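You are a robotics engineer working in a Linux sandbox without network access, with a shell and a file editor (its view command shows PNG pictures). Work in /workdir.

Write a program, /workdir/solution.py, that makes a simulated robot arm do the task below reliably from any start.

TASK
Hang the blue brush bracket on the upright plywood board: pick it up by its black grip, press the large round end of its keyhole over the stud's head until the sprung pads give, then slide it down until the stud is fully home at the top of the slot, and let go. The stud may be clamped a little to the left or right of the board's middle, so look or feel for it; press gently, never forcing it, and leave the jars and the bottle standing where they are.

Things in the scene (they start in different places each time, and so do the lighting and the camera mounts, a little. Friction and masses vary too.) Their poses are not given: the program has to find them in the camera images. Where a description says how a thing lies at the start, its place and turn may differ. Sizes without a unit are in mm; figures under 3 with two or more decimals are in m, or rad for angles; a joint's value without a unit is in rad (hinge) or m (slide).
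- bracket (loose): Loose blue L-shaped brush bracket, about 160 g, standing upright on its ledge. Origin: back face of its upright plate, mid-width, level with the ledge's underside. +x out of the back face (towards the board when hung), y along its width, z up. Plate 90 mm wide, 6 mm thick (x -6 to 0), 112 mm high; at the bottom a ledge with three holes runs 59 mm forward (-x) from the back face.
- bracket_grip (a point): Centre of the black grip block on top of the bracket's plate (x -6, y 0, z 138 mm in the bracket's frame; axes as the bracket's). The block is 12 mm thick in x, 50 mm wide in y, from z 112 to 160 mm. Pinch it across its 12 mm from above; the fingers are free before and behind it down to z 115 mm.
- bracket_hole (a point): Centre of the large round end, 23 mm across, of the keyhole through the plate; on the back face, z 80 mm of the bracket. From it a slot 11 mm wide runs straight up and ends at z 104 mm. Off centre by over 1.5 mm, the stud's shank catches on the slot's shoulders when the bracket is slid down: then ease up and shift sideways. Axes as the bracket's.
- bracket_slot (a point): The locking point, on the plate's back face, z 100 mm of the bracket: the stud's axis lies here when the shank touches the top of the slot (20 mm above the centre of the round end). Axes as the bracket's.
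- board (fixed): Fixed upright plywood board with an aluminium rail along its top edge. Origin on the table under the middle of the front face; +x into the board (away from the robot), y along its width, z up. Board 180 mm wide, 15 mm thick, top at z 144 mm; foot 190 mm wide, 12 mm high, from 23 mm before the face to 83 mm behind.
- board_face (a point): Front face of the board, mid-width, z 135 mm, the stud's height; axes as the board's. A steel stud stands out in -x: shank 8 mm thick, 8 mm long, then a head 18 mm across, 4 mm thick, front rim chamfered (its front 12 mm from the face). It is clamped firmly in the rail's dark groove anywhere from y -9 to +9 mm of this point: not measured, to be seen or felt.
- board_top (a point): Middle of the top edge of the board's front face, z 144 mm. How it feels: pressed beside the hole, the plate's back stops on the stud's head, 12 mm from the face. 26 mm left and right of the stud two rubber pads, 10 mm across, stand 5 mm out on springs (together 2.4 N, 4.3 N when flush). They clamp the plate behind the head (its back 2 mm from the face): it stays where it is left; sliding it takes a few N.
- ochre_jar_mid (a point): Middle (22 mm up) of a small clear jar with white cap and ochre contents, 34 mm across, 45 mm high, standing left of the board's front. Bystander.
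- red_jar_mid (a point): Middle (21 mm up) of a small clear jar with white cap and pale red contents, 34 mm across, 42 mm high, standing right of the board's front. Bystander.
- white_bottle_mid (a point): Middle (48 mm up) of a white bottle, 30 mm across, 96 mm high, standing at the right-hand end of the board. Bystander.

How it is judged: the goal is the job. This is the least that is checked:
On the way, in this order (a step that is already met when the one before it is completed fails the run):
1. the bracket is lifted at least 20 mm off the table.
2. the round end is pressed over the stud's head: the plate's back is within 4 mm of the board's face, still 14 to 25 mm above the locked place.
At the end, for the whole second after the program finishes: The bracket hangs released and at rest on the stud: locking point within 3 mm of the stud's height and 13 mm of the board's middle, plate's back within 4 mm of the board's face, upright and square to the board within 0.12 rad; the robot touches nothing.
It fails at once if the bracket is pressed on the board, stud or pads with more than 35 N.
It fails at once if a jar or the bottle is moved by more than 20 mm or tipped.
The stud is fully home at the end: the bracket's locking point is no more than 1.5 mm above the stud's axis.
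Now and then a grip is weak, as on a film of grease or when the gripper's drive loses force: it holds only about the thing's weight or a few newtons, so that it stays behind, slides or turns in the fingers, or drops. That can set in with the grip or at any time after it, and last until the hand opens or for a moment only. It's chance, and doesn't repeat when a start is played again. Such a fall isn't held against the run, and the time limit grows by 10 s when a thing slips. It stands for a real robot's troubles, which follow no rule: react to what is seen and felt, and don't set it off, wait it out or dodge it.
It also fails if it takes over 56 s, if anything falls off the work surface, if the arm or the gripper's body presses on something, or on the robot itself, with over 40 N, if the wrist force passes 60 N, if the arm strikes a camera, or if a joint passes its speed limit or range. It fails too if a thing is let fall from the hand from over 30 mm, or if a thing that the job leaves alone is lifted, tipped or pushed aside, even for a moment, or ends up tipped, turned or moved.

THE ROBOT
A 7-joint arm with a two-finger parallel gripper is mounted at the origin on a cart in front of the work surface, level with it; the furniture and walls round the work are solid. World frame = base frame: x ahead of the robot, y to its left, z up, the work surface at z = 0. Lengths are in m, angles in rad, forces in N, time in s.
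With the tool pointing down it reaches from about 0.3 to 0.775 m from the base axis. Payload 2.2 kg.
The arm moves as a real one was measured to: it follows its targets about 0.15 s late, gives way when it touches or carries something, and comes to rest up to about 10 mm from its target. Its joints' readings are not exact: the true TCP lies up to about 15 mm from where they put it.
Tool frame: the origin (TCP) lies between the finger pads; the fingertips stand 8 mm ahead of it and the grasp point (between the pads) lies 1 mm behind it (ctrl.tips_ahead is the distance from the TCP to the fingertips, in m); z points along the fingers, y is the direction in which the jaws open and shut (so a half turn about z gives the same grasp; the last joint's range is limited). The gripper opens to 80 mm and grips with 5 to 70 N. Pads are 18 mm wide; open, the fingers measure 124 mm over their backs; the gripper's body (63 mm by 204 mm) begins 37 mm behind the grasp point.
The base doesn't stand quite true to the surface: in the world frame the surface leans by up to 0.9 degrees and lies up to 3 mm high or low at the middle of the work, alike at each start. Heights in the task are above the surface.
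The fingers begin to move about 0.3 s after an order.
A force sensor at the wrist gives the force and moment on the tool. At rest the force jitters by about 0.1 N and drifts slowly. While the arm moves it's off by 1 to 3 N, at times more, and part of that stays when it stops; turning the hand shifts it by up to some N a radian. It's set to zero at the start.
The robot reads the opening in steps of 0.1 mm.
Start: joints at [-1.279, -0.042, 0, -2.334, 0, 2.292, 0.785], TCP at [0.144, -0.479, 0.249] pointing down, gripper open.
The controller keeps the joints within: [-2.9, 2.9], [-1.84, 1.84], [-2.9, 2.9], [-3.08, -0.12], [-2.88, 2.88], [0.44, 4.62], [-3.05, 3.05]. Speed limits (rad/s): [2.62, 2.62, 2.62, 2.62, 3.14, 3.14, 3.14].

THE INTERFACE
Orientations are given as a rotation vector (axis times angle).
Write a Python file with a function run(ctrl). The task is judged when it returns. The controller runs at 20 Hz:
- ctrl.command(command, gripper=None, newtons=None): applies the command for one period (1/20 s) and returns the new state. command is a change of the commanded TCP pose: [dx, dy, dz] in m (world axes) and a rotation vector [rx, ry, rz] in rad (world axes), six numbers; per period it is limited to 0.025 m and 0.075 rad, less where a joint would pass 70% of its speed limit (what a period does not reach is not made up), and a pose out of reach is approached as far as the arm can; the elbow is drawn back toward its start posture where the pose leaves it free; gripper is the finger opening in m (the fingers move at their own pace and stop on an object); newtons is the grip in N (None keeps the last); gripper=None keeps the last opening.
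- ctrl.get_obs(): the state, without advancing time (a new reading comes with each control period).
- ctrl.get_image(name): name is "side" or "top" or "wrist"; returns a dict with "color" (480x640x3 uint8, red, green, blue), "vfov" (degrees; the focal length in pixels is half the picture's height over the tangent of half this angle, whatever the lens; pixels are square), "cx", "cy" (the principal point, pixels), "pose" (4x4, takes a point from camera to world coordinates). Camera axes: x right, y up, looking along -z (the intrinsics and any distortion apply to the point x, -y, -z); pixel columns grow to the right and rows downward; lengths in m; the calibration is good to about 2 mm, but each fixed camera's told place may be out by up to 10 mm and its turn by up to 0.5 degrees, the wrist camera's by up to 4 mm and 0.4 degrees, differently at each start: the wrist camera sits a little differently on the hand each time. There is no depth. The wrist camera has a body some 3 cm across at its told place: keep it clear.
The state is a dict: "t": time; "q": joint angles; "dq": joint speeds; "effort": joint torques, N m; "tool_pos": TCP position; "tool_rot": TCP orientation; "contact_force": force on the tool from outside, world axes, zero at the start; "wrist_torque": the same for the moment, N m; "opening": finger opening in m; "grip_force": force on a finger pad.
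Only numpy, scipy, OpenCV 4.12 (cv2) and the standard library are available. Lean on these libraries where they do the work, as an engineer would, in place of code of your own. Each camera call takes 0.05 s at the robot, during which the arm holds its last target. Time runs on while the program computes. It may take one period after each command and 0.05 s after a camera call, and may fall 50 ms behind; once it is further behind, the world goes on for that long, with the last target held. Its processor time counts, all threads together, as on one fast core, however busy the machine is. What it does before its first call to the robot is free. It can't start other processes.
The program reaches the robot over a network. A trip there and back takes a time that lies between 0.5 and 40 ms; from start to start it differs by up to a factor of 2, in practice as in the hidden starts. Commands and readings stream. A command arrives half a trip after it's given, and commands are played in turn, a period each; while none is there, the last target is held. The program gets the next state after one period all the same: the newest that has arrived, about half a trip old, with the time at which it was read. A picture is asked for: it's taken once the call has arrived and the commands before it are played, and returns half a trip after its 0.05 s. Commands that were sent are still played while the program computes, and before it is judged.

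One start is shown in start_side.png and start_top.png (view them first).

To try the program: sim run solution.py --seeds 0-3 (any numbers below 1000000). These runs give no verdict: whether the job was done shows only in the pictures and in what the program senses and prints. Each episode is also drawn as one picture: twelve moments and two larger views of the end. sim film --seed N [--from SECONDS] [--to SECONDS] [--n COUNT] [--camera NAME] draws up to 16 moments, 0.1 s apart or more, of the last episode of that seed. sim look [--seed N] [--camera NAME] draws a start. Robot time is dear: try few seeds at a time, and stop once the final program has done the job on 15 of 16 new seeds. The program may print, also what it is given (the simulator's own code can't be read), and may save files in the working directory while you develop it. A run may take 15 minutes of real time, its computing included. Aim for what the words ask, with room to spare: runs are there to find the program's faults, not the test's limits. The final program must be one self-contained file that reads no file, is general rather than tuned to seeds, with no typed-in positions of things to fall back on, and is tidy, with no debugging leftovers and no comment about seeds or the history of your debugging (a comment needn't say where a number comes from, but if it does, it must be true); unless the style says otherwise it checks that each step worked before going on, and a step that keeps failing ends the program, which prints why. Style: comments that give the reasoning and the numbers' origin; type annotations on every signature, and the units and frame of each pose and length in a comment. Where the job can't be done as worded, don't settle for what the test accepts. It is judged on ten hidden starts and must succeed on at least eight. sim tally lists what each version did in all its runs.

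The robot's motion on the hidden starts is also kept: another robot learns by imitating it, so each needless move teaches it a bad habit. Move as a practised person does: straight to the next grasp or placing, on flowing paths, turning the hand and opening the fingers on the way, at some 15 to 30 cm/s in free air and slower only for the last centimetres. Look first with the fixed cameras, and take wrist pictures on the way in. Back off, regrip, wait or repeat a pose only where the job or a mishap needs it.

View /workdir/start_side.png

View /workdir/start_top.png

```bash
cd /workdir; ls -la; sim --help; sim run --help; sim look --help; sim film --help; python3 -c "import sys,scipy,numpy;print(sys.version,scipy.__version__,numpy.__version__)"; nproc
```

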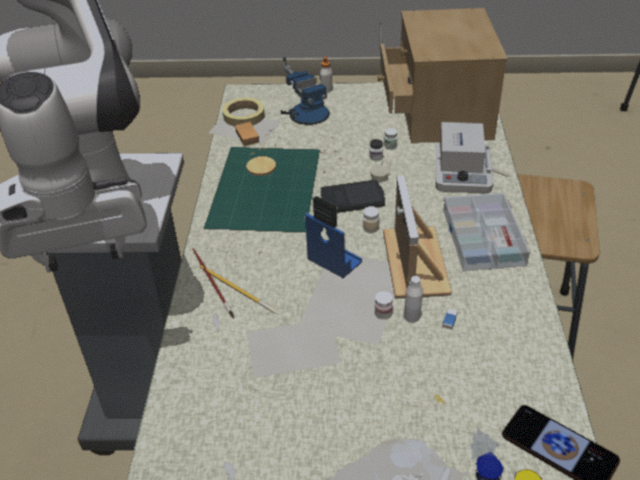

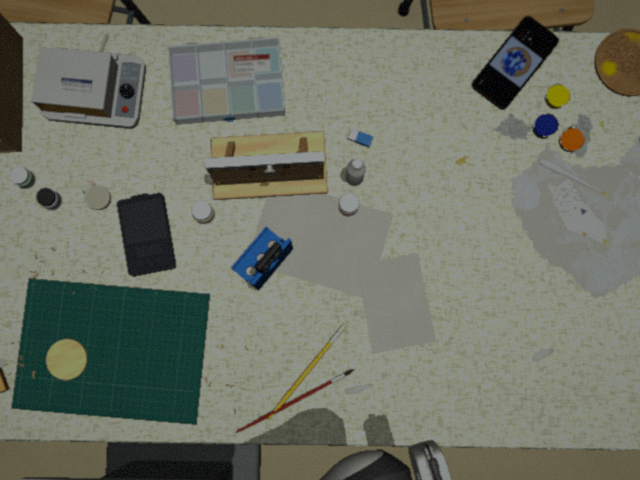

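```text
total 976
drwxr-xr-x  3 agent agent   4096 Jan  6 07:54 .
drwxr-xr-x 23 root  root    4096 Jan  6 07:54 ..
drwxr-xr-x  2 agent agent   4096 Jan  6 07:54 pics
-rw-r--r--  1 agent agent 489705 Jan  1  1970 start_side.png
-rw-r--r--  1 agent agent 495222 Jan  1  1970 start_top.png
usage: sim [-h] {run,look,film,tally} ...

positional arguments:
  {run,look,film,tally}

options:
  -h, --help            show this help message and exit
usage: sim run [-h] [--seeds SEEDS] [--film] program

positional arguments:
  program

options:
  -h, --help     show this help message and exit
  --seeds SEEDS
  --film
usage: sim look [-h] [--seed SEED] [--camera CAMERA]

options:
  -h, --help       show this help message and exit
  --seed SEED
  --camera CAMERA
usage: sim film [-h] [--seed SEED] [--from START] [--to STOP] [--n N]
                [--camera CAMERA]

options:
  -h, --help       show this help message and exit
  --seed SEED
  --from START
  --to STOP
  --n N
  --camera CAMERA
3.13.15 (main, Aug  5 2026, 12:25:43) [GCC 15.3.0] 1.16.1 2.3.5
4
```

```bash
cd /workdir; for s in 0 1 2 3 4 5; do sim look --seed $s; done; sim look --seed 0 --camera wrist; ls -la pics; sim tally
```

```text
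picture: /workdir/pics/look_1.png
picture: /workdir/pics/look_2.png
picture: /workdir/pics/look_3.png
picture: /workdir/pics/look_4.png
picture: /workdir/pics/look_5.png
picture: /workdir/pics/look_6.png
picture: /workdir/pics/look_7.png
total 3332
drwxr-xr-x 2 agent agent   4096 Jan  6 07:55 .
drwxr-xr-x 3 agent agent   4096 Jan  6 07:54 ..
-rw-r--r-- 1 agent agent 489649 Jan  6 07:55 look_1.png
-rw-r--r-- 1 agent agent 487418 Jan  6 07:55 look_2.png
-rw-r--r-- 1 agent agent 491953 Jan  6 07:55 look_3.png
-rw-r--r-- 1 agent agent 493654 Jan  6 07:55 look_4.png
-rw-r--r-- 1 agent agent 487022 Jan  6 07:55 look_5.png
-rw-r--r-- 1 agent agent 497842 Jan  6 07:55 look_6.png
-rw-r--r-- 1 agent agent 444956 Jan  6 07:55 look_7.png
no runs yet
```

```bash
cd /workdir; python3 -c "
import cv2,numpy as np
im=[cv2.imread(f'pics/look_{i}.png') for i in range(1,7)]
print(im[0].shape)
cv2.imwrite('m.png',np.vstack([np.hstack(im[:3]),np.hstack(im[3:])]))"
```

View /workdir/m.png

View /workdir/pics/look_7.png

```text
(480, 640, 3)
```

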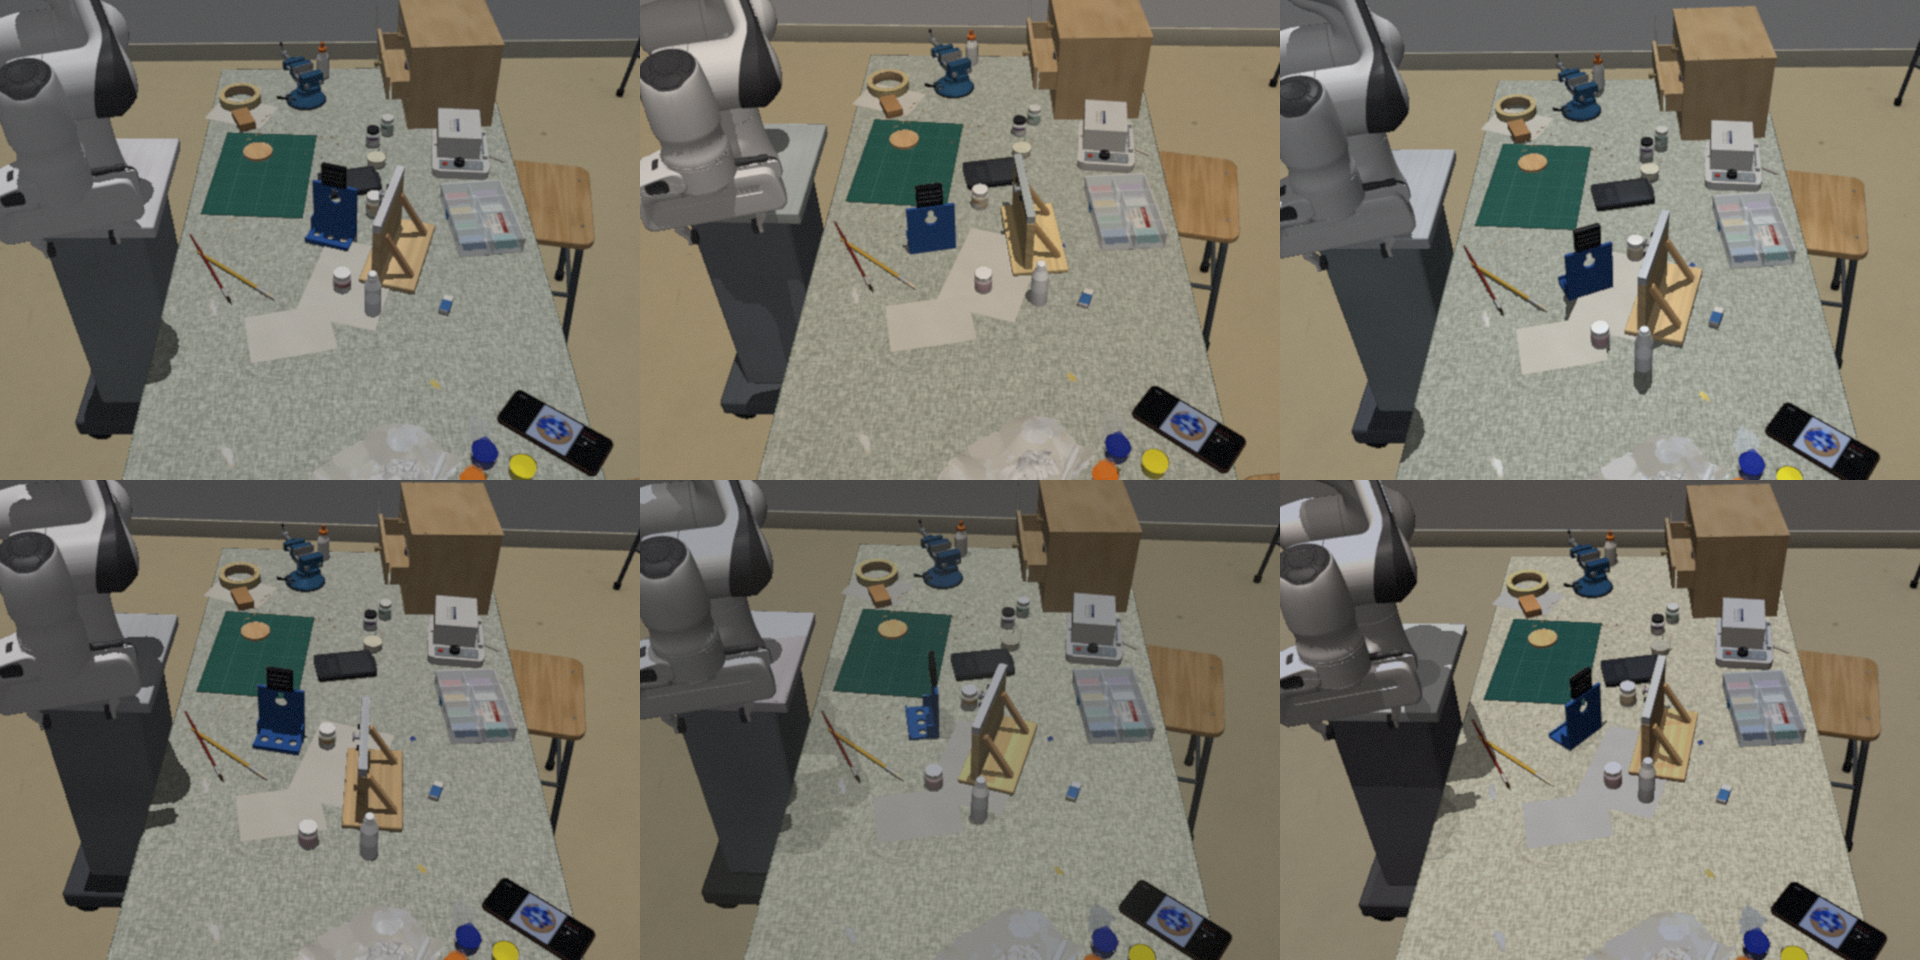

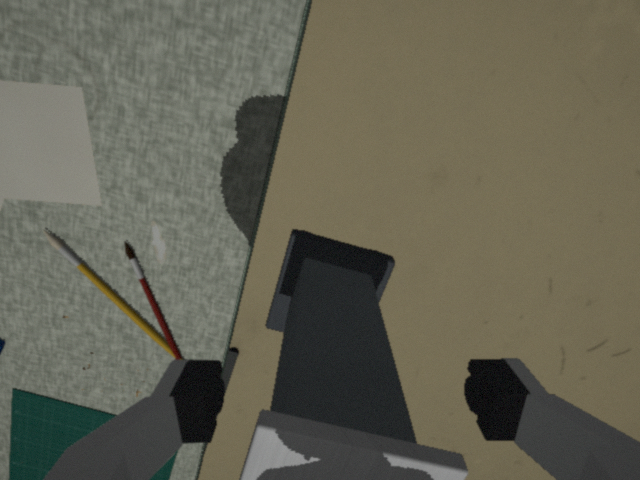

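```bash
cd /workdir; mkdir -p dev data; cat > dev/cap.py <<'E'
import pickle, numpy as np, os, time
def run(ctrl):
    d={n:ctrl.get_image(n) for n in ("top","side","wrist")}
    d['obs']=ctrl.get_obs()
    k=len([f for f in os.listdir('/workdir/data') if f.startswith('cap')])
    np.set_printoptions(precision=4,suppress=True)
    for n in ("top","side","wrist"):
        print(n,{a:b for a,b in d[n].items() if a!='color'})
    print(d['obs'], ctrl.tips_ahead, [a for a in dir(ctrl) if not a.startswith('_')])
    pickle.dump(d,open('/workdir/data/cap_%d.pkl'%int(time.time()*1000),'wb'))
E
sim run dev/cap.py --seeds 0-1; ls data
```

```text
seed 0: ran (1.47 s)
  peaks (forces smoothed over 0.04 s; joint_speed as a share of its limit): {'wrist_N': 0.06, 'joint_speed': 0.0}
  printed:
    top {'vfov': 31.11707549314893, 'cx': 324.83491986718093, 'cy': 245.66006565289862, 'pose': array([[-0.0002,  0.9893, -0.1461,  0.3466],
           [-1.    ,  0.0008,  0.0069, -0.2773],
           [ 0.007 ,  0.1461,  0.9893,  1.4106],
           [ 0.    ,  0.    ,  0.    ,  1.    ]])}
    side {'vfov': 35.68372080292993, 'cx': 334.9146752544602, 'cy': 236.17536341105605, 'pose': array([[ 0.9997,  0.0109,  0.0209,  0.5417],
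           [ 0.0084,  0.6665, -0.7454, -1.2847],
           [-0.022 ,  0.7454,  0.6663,  0.9798],
           [ 0.    ,  0.    ,  0.    ,  1.    ]])}
    wrist {'vfov': 69.59632713133007, 'cx': 319.60876013771144, 'cy': 245.5182711369897, 'pose': array([[-0.9577,  0.2683,  0.1039,  0.1718],
           [-0.2877, -0.893 , -0.3461, -0.5516],
           [-0.0001, -0.3614,  0.9324,  0.3325],
           [ 0.    ,  0.    ,  0.    ,  1.    ]])}
    {'t': 0.175, 'q': array([-1.2791, -0.0424,  0.0001, -2.3364,  0.    ,  2.2924,  0.7854]), 'dq': array([-0.0004, -0.0006,  0.0004, -0.0013, -0.0011, -0.0001, -0.0005]), 'effort': array([  0.0757, -27.1336,   0.044 ,  21.0221,   0.4643,   2.3737,
             0.0227]), 'tool_pos': array([ 0.1436, -0.4781,  0.2486]), 'tool_rot': array([-2.5201,  1.8743,  0.002 ]), 'contact_force': array([-0.0264,  0.1746,  0.0153]), 'wrist_torque': array([ 0.0026,  0.0167, -0.0035]), 'grip_force': 0.0, 'opening': 0.08054599999999999} 0.008 ['MotionError', 'command', 'get_image', 'get_obs', 'tips_ahead']
seed 1: ran (1.48 s)
  peaks (forces smoothed over 0.04 s; joint_speed as a share of its limit): {'wrist_N': 0.06, 'joint_speed': 0.0}
  printed:
    top {'vfov': 31.11707549314893, 'cx': 324.83491986718093, 'cy': 245.66006565289862, 'pose': array([[-0.019 ,  0.9923, -0.122 ,  0.3414],
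           [-0.9998, -0.018 ,  0.0091, -0.2865],
           [ 0.0069,  0.1222,  0.9925,  1.403 ],
           [ 0.    ,  0.    ,  0.    ,  1.    ]])}
    side {'vfov': 35.68372080292993, 'cx': 334.9146752544602, 'cy': 236.17536341105605, 'pose': array([[ 0.9995, -0.0129,  0.0304,  0.5594],
           [ 0.0309,  0.6898, -0.7234, -1.28  ],
           [-0.0117,  0.7239,  0.6898,  1.0035],
           [ 0.    ,  0.    ,  0.    ,  1.    ]])}
    wrist {'vfov': 69.59632713133007, 'cx': 319.60876013771144, 'cy': 245.5182711369897, 'pose': array([[-0.9577,  0.2683,  0.1039,  0.1718],
           [-0.2877, -0.893 , -0.3461, -0.5516],
           [-0.0001, -0.3614,  0.9324,  0.3324],
           [ 0.    ,  0.    ,  0.    ,  1.    ]])}
    {'t': 0.1833, 'q': array([-1.2791, -0.0424,  0.0001, -2.3364, -0.    ,  2.2924,  0.7854]), 'dq': array([-0.0002, -0.0003,  0.001 ,  0.0012, -0.0002, -0.0016, -0.0004]), 'effort': array([  0.0795, -27.1286,   0.0295,  21.0276,   0.4596,   2.3643,
             0.0378]), 'tool_pos': array([ 0.1436, -0.4781,  0.2486]), 'tool_rot': array([-2.5201,  1.8743,  0.002 ]), 'contact_force': array([0.0009, 0.1472, 0.1038]), 'wrist_torque': array([-0.0039,  0.0112,  0.0064]), 'grip_force': 0.0, 'opening': 0.08054599999999999} 0.008 ['MotionError', 'command', 'get_image', 'get_obs', 'tips_ahead']
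2 run
cap_1799222162898.pkl
cap_1799222163126.pkl
```

```bash
cd /workdir; sed -i '/print/d;/for n in ("top","side","wrist"):$/d' dev/cap.py; cat dev/cap.py; sim run dev/cap.py --seeds 2-15 | grep -c ran; cd data; i=0; for f in $(ls cap_*.pkl); do mv $f s$i.pkl; i=$((i+1)); done; ls; cd ..; python3 -c "
import cv2,numpy as np,pickle
im=[pickle.load(open(f'data/s{i}.pkl','rb'))['top']['color'][90:360,130:430,::-1] for i in range(16)]
m=np.vstack([np.hstack(im[4*i:4*i+4]) for i in range(4)])
cv2.imwrite('m.png',cv2.resize(m,None,fx=1.6,fy=1.6,interpolation=cv2.INTER_CUBIC))"
```

View /workdir/m.png

```text
import pickle, numpy as np, os, time
def run(ctrl):
    d={n:ctrl.get_image(n) for n in ("top","side","wrist")}
    d['obs']=ctrl.get_obs()
    k=len([f for f in os.listdir('/workdir/data') if f.startswith('cap')])
    pickle.dump(d,open('/workdir/data/cap_%d.pkl'%int(time.time()*1000),'wb'))
14
s0.pkl
s1.pkl
s10.pkl
s11.pkl
s12.pkl
s13.pkl
s14.pkl
s15.pkl
s2.pkl
s3.pkl
s4.pkl
s5.pkl
s6.pkl
s7.pkl
s8.pkl
s9.pkl
```

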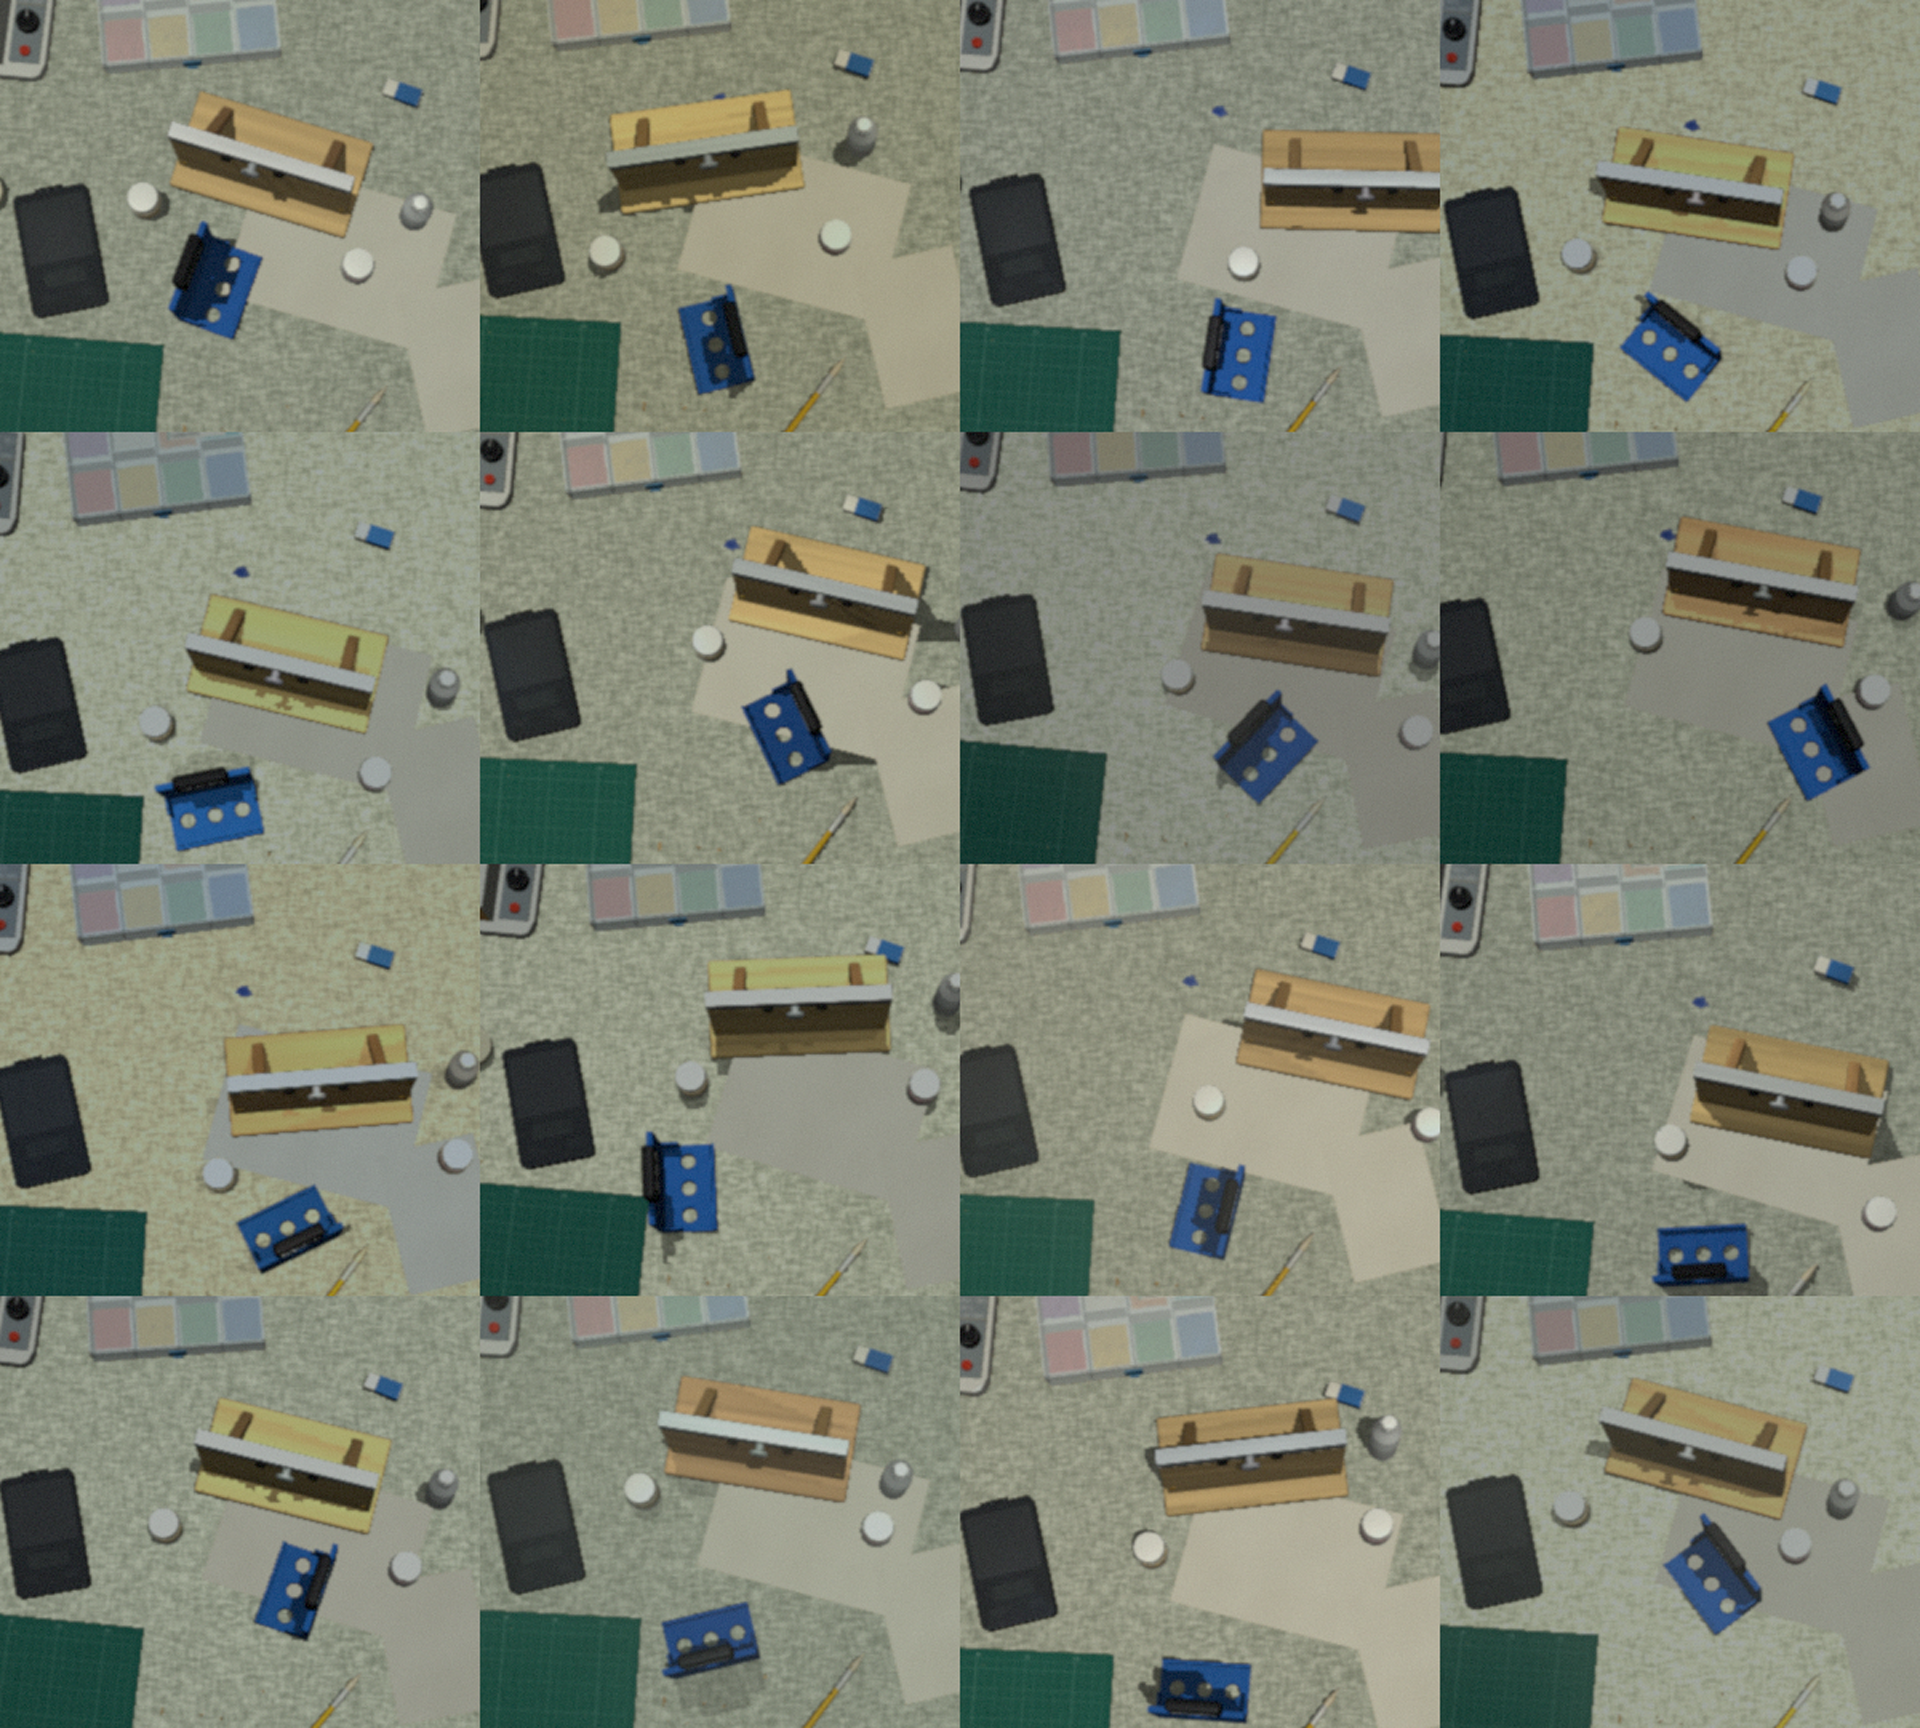

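```bash
cd /workdir; python3 -c "
import cv2,numpy as np,pickle
rows=[]
for i in (1,6,8,9):
    d=pickle.load(open(f'data/s{i}.pkl','rb'))
    r=[]
    for n in ('top','side'):
        c=cv2.GaussianBlur(d[n]['color'].astype(np.float32),(0,0),0.8)
        s=c.sum(2)+30
        blue=(c[...,2]-c[...,0])/s
        r+= [np.clip(128+blue*400,0,255).astype(np.uint8)]
    rows.append(np.hstack(r))
cv2.imwrite('m.png',np.vstack([np.hstack(rows[:2]),np.hstack(rows[2:])])[::1,::1])
d=pickle.load(open('data/s3.pkl','rb'));e=pickle.load(open('data/s0.pkl','rb'))
a=d['top']['color'][150:350,200:400,::-1];b=e['side']['color'][130:330,280:480,::-1]
cv2.imwrite('m2.png',cv2.resize(np.hstack([a,b]),None,fx=5,fy=5,interpolation=cv2.INTER_CUBIC))"
```

View /workdir/m.png

View /workdir/m2.png

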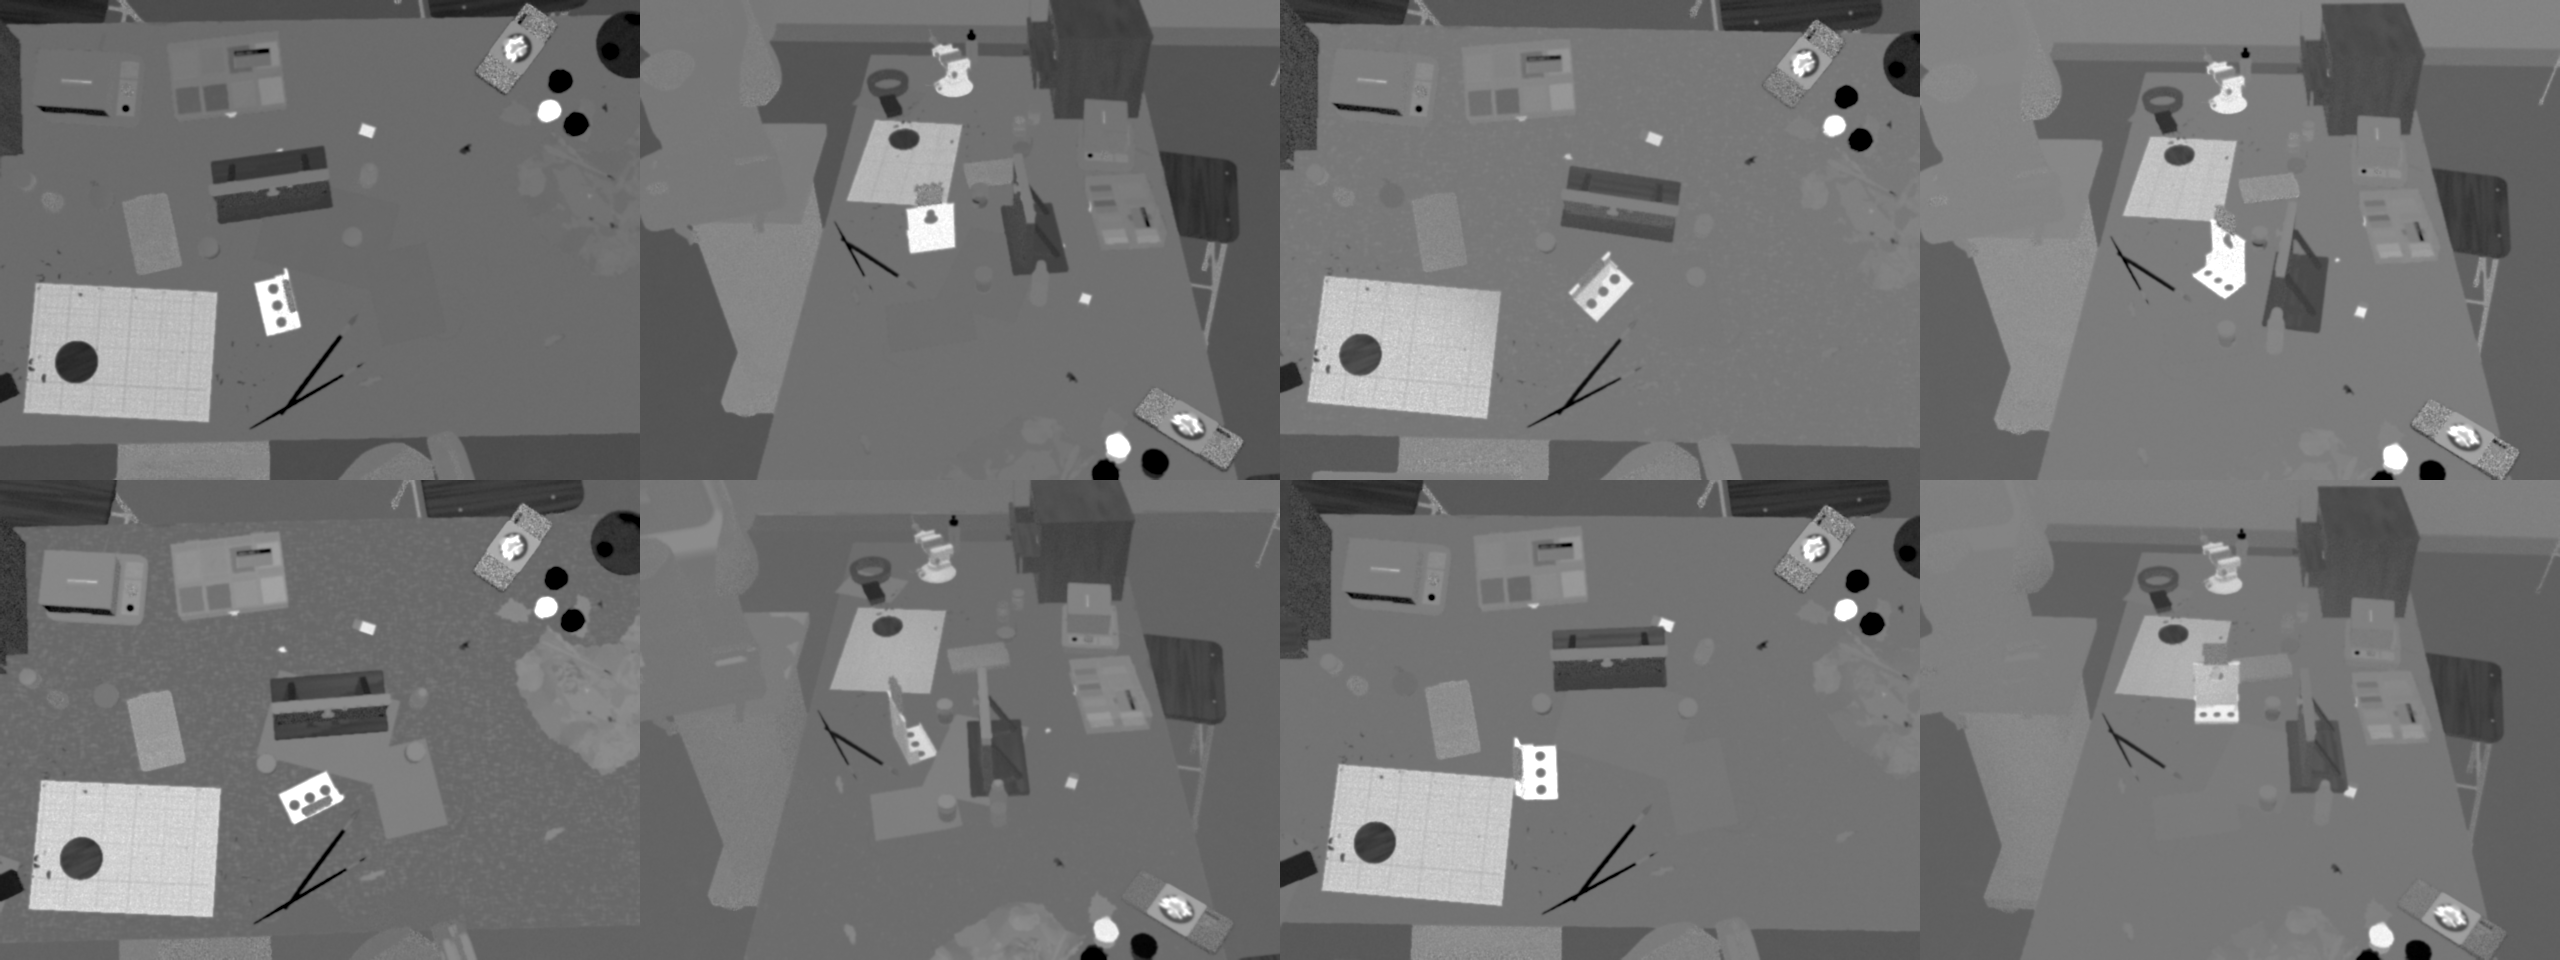

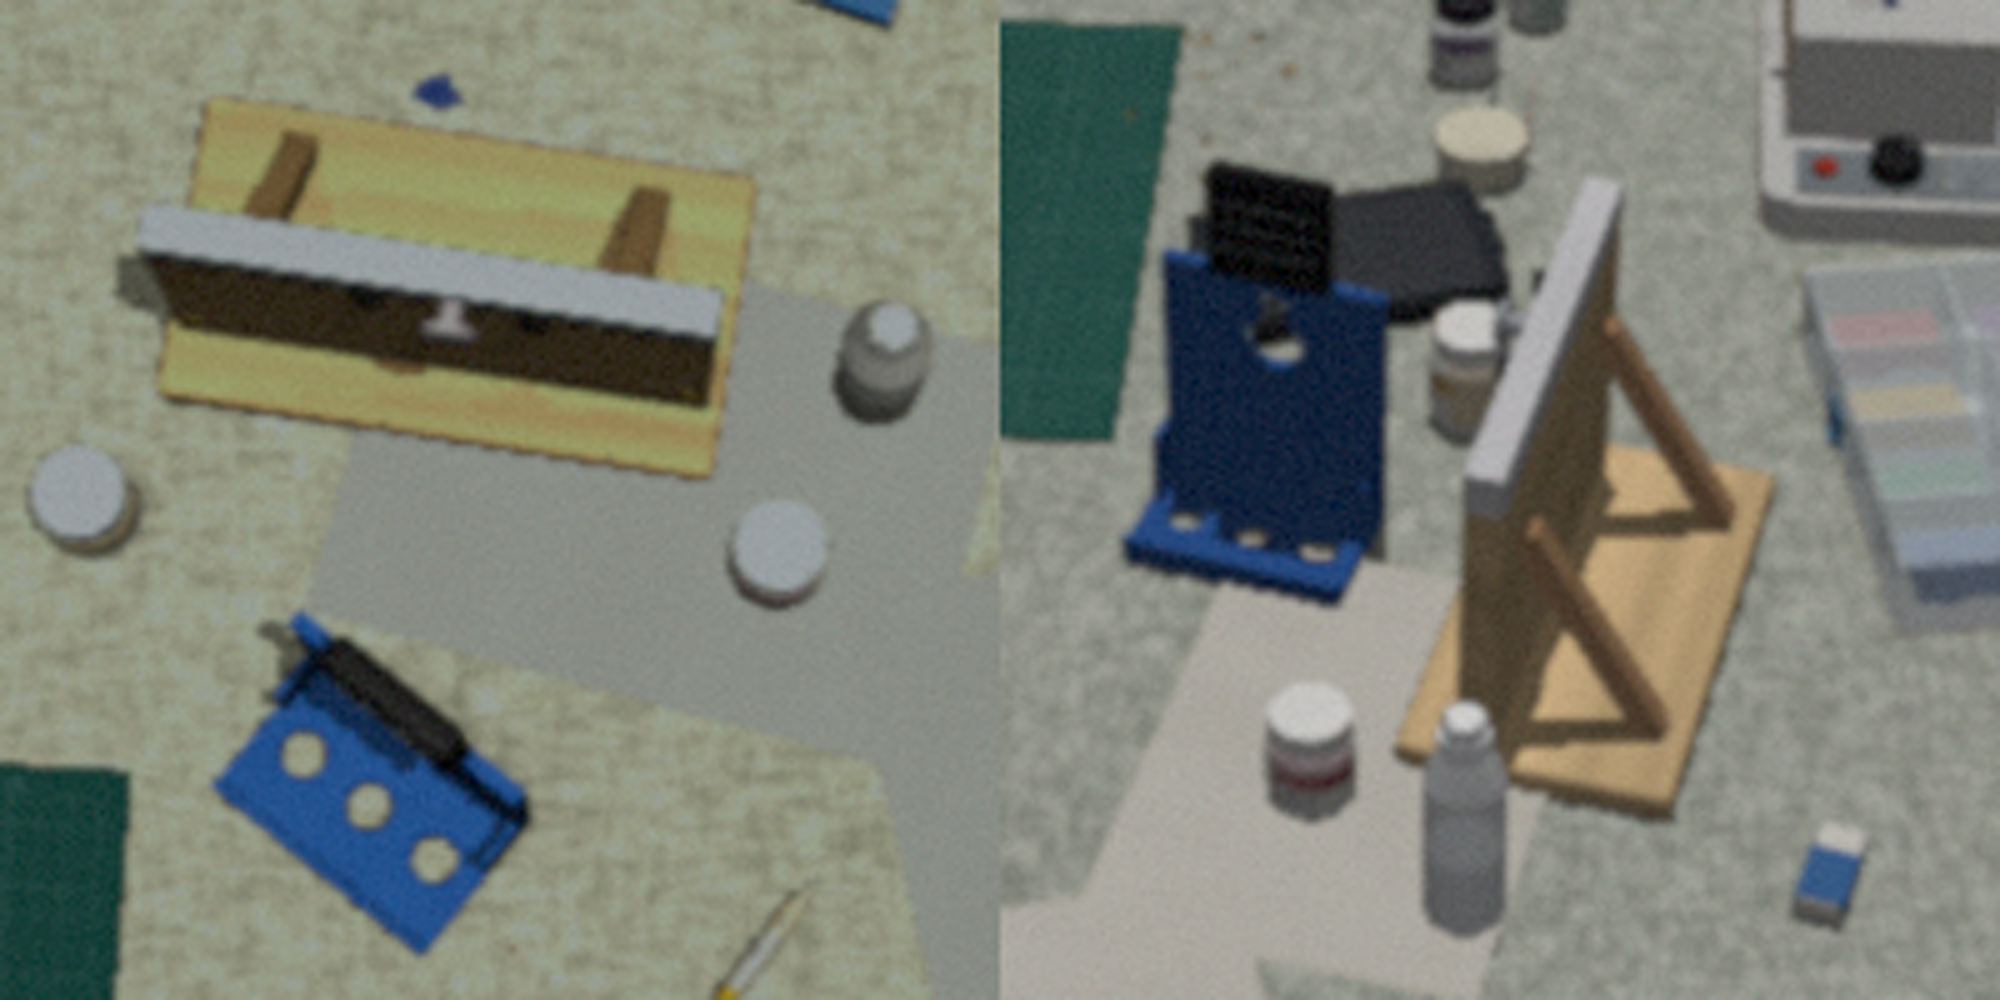

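```bash
cd /workdir; cat > dev/lib0.py <<'E'
import numpy as np, cv2, itertools
from scipy.spatial.transform import Rotation as Rot
from scipy.optimize import minimize
def pose(p=(0,0,0),rv=(0,0,0)):
    T=np.eye(4);T[:3,:3]=Rot.from_rotvec(rv).as_matrix();T[:3,3]=p;return T
def ap(T,P): return P@T[:3,:3].T+T[:3,3]
class View:
    def __init__(s,d):
        s.rgb=d['color'];s.f=240/np.tan(np.radians(d['vfov'])/2);s.c=np.array([d['cx'],d['cy']]);s.T=d['pose']@np.diag([1,-1,-1,1.]);s.Ti=np.linalg.inv(s.T)
    def proj(s,P):
        Q=ap(s.Ti,P);return Q[...,:2]/Q[...,2:]*s.f+s.c
    def plane(s,uv,z):
        d=s.T[:3,:3]@np.r_[(uv-s.c)/s.f,1];return s.T[:3,3]+d*(z-s.T[2,3])/d[2]
def box(x0,x1,y0,y1,z0,z1): return np.array(list(itertools.product((x0,x1),(y0,y1),(z0,z1))))/1000
BR=[(box(-6,0,-45,45,0,112),1),(box(-59,0,-45,45,0,6),1),(box(-12,0,-25,25,112,160),0)]
BO=[(box(-23,83,-95,95,0,12),1),(box(0,15,-90,90,0,130),1),(box(0,15,-90,90,130,144),0)]
def masks(v):
    c=cv2.GaussianBlur(v.rgb.astype(np.float32),(0,0),0.8);s=c.sum(2)+30
    blue=(c[...,2]-np.maximum(c[...,0],c[...,1]))/s
    w=(c[...,0]-c[...,2])/s
    return (blue>0.07).astype(np.uint8),(w>np.median(w)+0.075).astype(np.uint8)
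def sil(v,parts,T,o,n):
    m=np.zeros((n,n),np.uint8)
    for P,l in parts:
        h=cv2.convexHull(((v.proj(ap(T,P))-o)*16).astype(np.int32));cv2.fillConvexPoly(m,h,l,shift=4)
    return m
def find(v,mask,parts,yaws,n,lo):
    k,lab,st,cen=cv2.connectedComponentsWithStats(cv2.morphologyEx(mask,cv2.MORPH_CLOSE,np.ones((15,15),np.uint8)))
    best=(0,None)
    for i in range(1,k):
        if st[i,4]<lo or max(st[i,2:4])>n: continue
        o=np.round(cen[i]-n/2);crop=cv2.getRectSubPix(mask,(n,n),tuple(o+(n-1)/2))
        mo=cv2.moments(crop);c=np.array([mo['m10'],mo['m01']])/mo['m00']+o
        for yaw in yaws:
            T=pose(v.plane(c,0),(0,0,yaw))
            for _ in range(2):
                mm=cv2.moments(sil(v,parts,T,o,n));c2=np.array([mm['m10'],mm['m01']])/mm['m00']+o
                T[:3,3]+=v.plane(c,.03)-v.plane(c2,.03)
            m=sil(v,parts,T,o,n);s=(m&crop).sum()/(m|crop).sum()
            if s>best[0]:best=(s,T)
    return best
def coarse(top):
    b,w=masks(top)
    return find(top,b,BR,np.radians(np.arange(0,360,4)),110,600),find(top,w,BO,np.radians(np.arange(-40,40,1.5)),190,3000)
def yaw(T): return np.arctan2(T[1,0],T[0,0])
if __name__=='__main__':
    import pickle,time
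    ims=[]
    for i in range(16):
        d=pickle.load(open(f'/workdir/data/s{i}.pkl','rb'));v=View(d['top']);t=time.time()
        a,b=coarse(v)
        print(i,'%.2f'%(time.time()-t),*['%.2f %s %.0f |'%(s,T[:2,3].round(3),np.degrees(yaw(T))) for s,T in (a,b)], ap(np.linalg.inv(b[1]),a[1][:3,3]).round(3))
E
python3 dev/lib0.py
```

```text
0 0.08 0.82 [ 0.524 -0.163] 72 | 0.89 [ 0.615 -0.237] -18 | [-0.108  0.043  0.   ]
1 0.12 0.74 [ 0.426 -0.25 ] -76 | 0.88 [ 0.587 -0.216] 6 | [-0.164 -0.015  0.   ]
2 0.11 0.83 [ 0.428 -0.239] 80 | 0.89 [ 0.574 -0.387] -1 | [-0.148  0.145  0.   ]
3 0.10 0.81 [ 0.461 -0.236] -40 | 0.80 [ 0.579 -0.241] -10 | [-0.117 -0.015  0.   ]
4 0.12 0.82 [ 0.453 -0.201] 8 | 0.63 [ 0.547 -0.278] -16 | [-0.111  0.048  0.   ]
5 0.09 0.78 [ 0.496 -0.317] -68 | 0.87 [ 0.605 -0.33 ] -16 | [-0.108 -0.018  0.   ]
6 0.12 0.74 [ 0.474 -0.287] 48 | 0.61 [ 0.575 -0.332] -7 | [-0.106  0.032  0.   ]
7 0.11 0.83 [ 0.474 -0.412] -64 | 0.86 [ 0.604 -0.331] -10 | [-0.114 -0.103  0.   ]
8 0.10 0.68 [ 0.403 -0.3  ] -152 | 0.78 [ 0.55 -0.32] 2 | [-0.147  0.025  0.   ]
9 0.12 0.83 [ 0.469 -0.142] 92 | 0.75 [ 0.63  -0.287] 2 | [-0.156  0.151  0.   ]
10 0.08 0.64 [ 0.427 -0.275] -104 | 0.84 [ 0.589 -0.382] -13 | [-0.182  0.067  0.   ]
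11 0.06 0.72 [ 0.373 -0.251] -176 | 0.87 [ 0.544 -0.33 ] -12 | [-0.183  0.043  0.   ]
12 0.09 0.68 [ 0.488 -0.314] -104 | 0.87 [ 0.597 -0.274] -13 | [-0.098 -0.063  0.   ]
13 0.11 0.68 [ 0.408 -0.208] -168 | 0.85 [ 0.614 -0.253] -12 | [-0.211  0.004  0.   ]
14 0.08 0.72 [ 0.379 -0.216] 176 | 0.87 [ 0.619 -0.273] 5 | [-0.234  0.078  0.   ]
15 0.10 0.71 [ 0.517 -0.272] -56 | 0.60 [ 0.616 -0.236] -18 | [-0.084 -0.064  0.   ]
```

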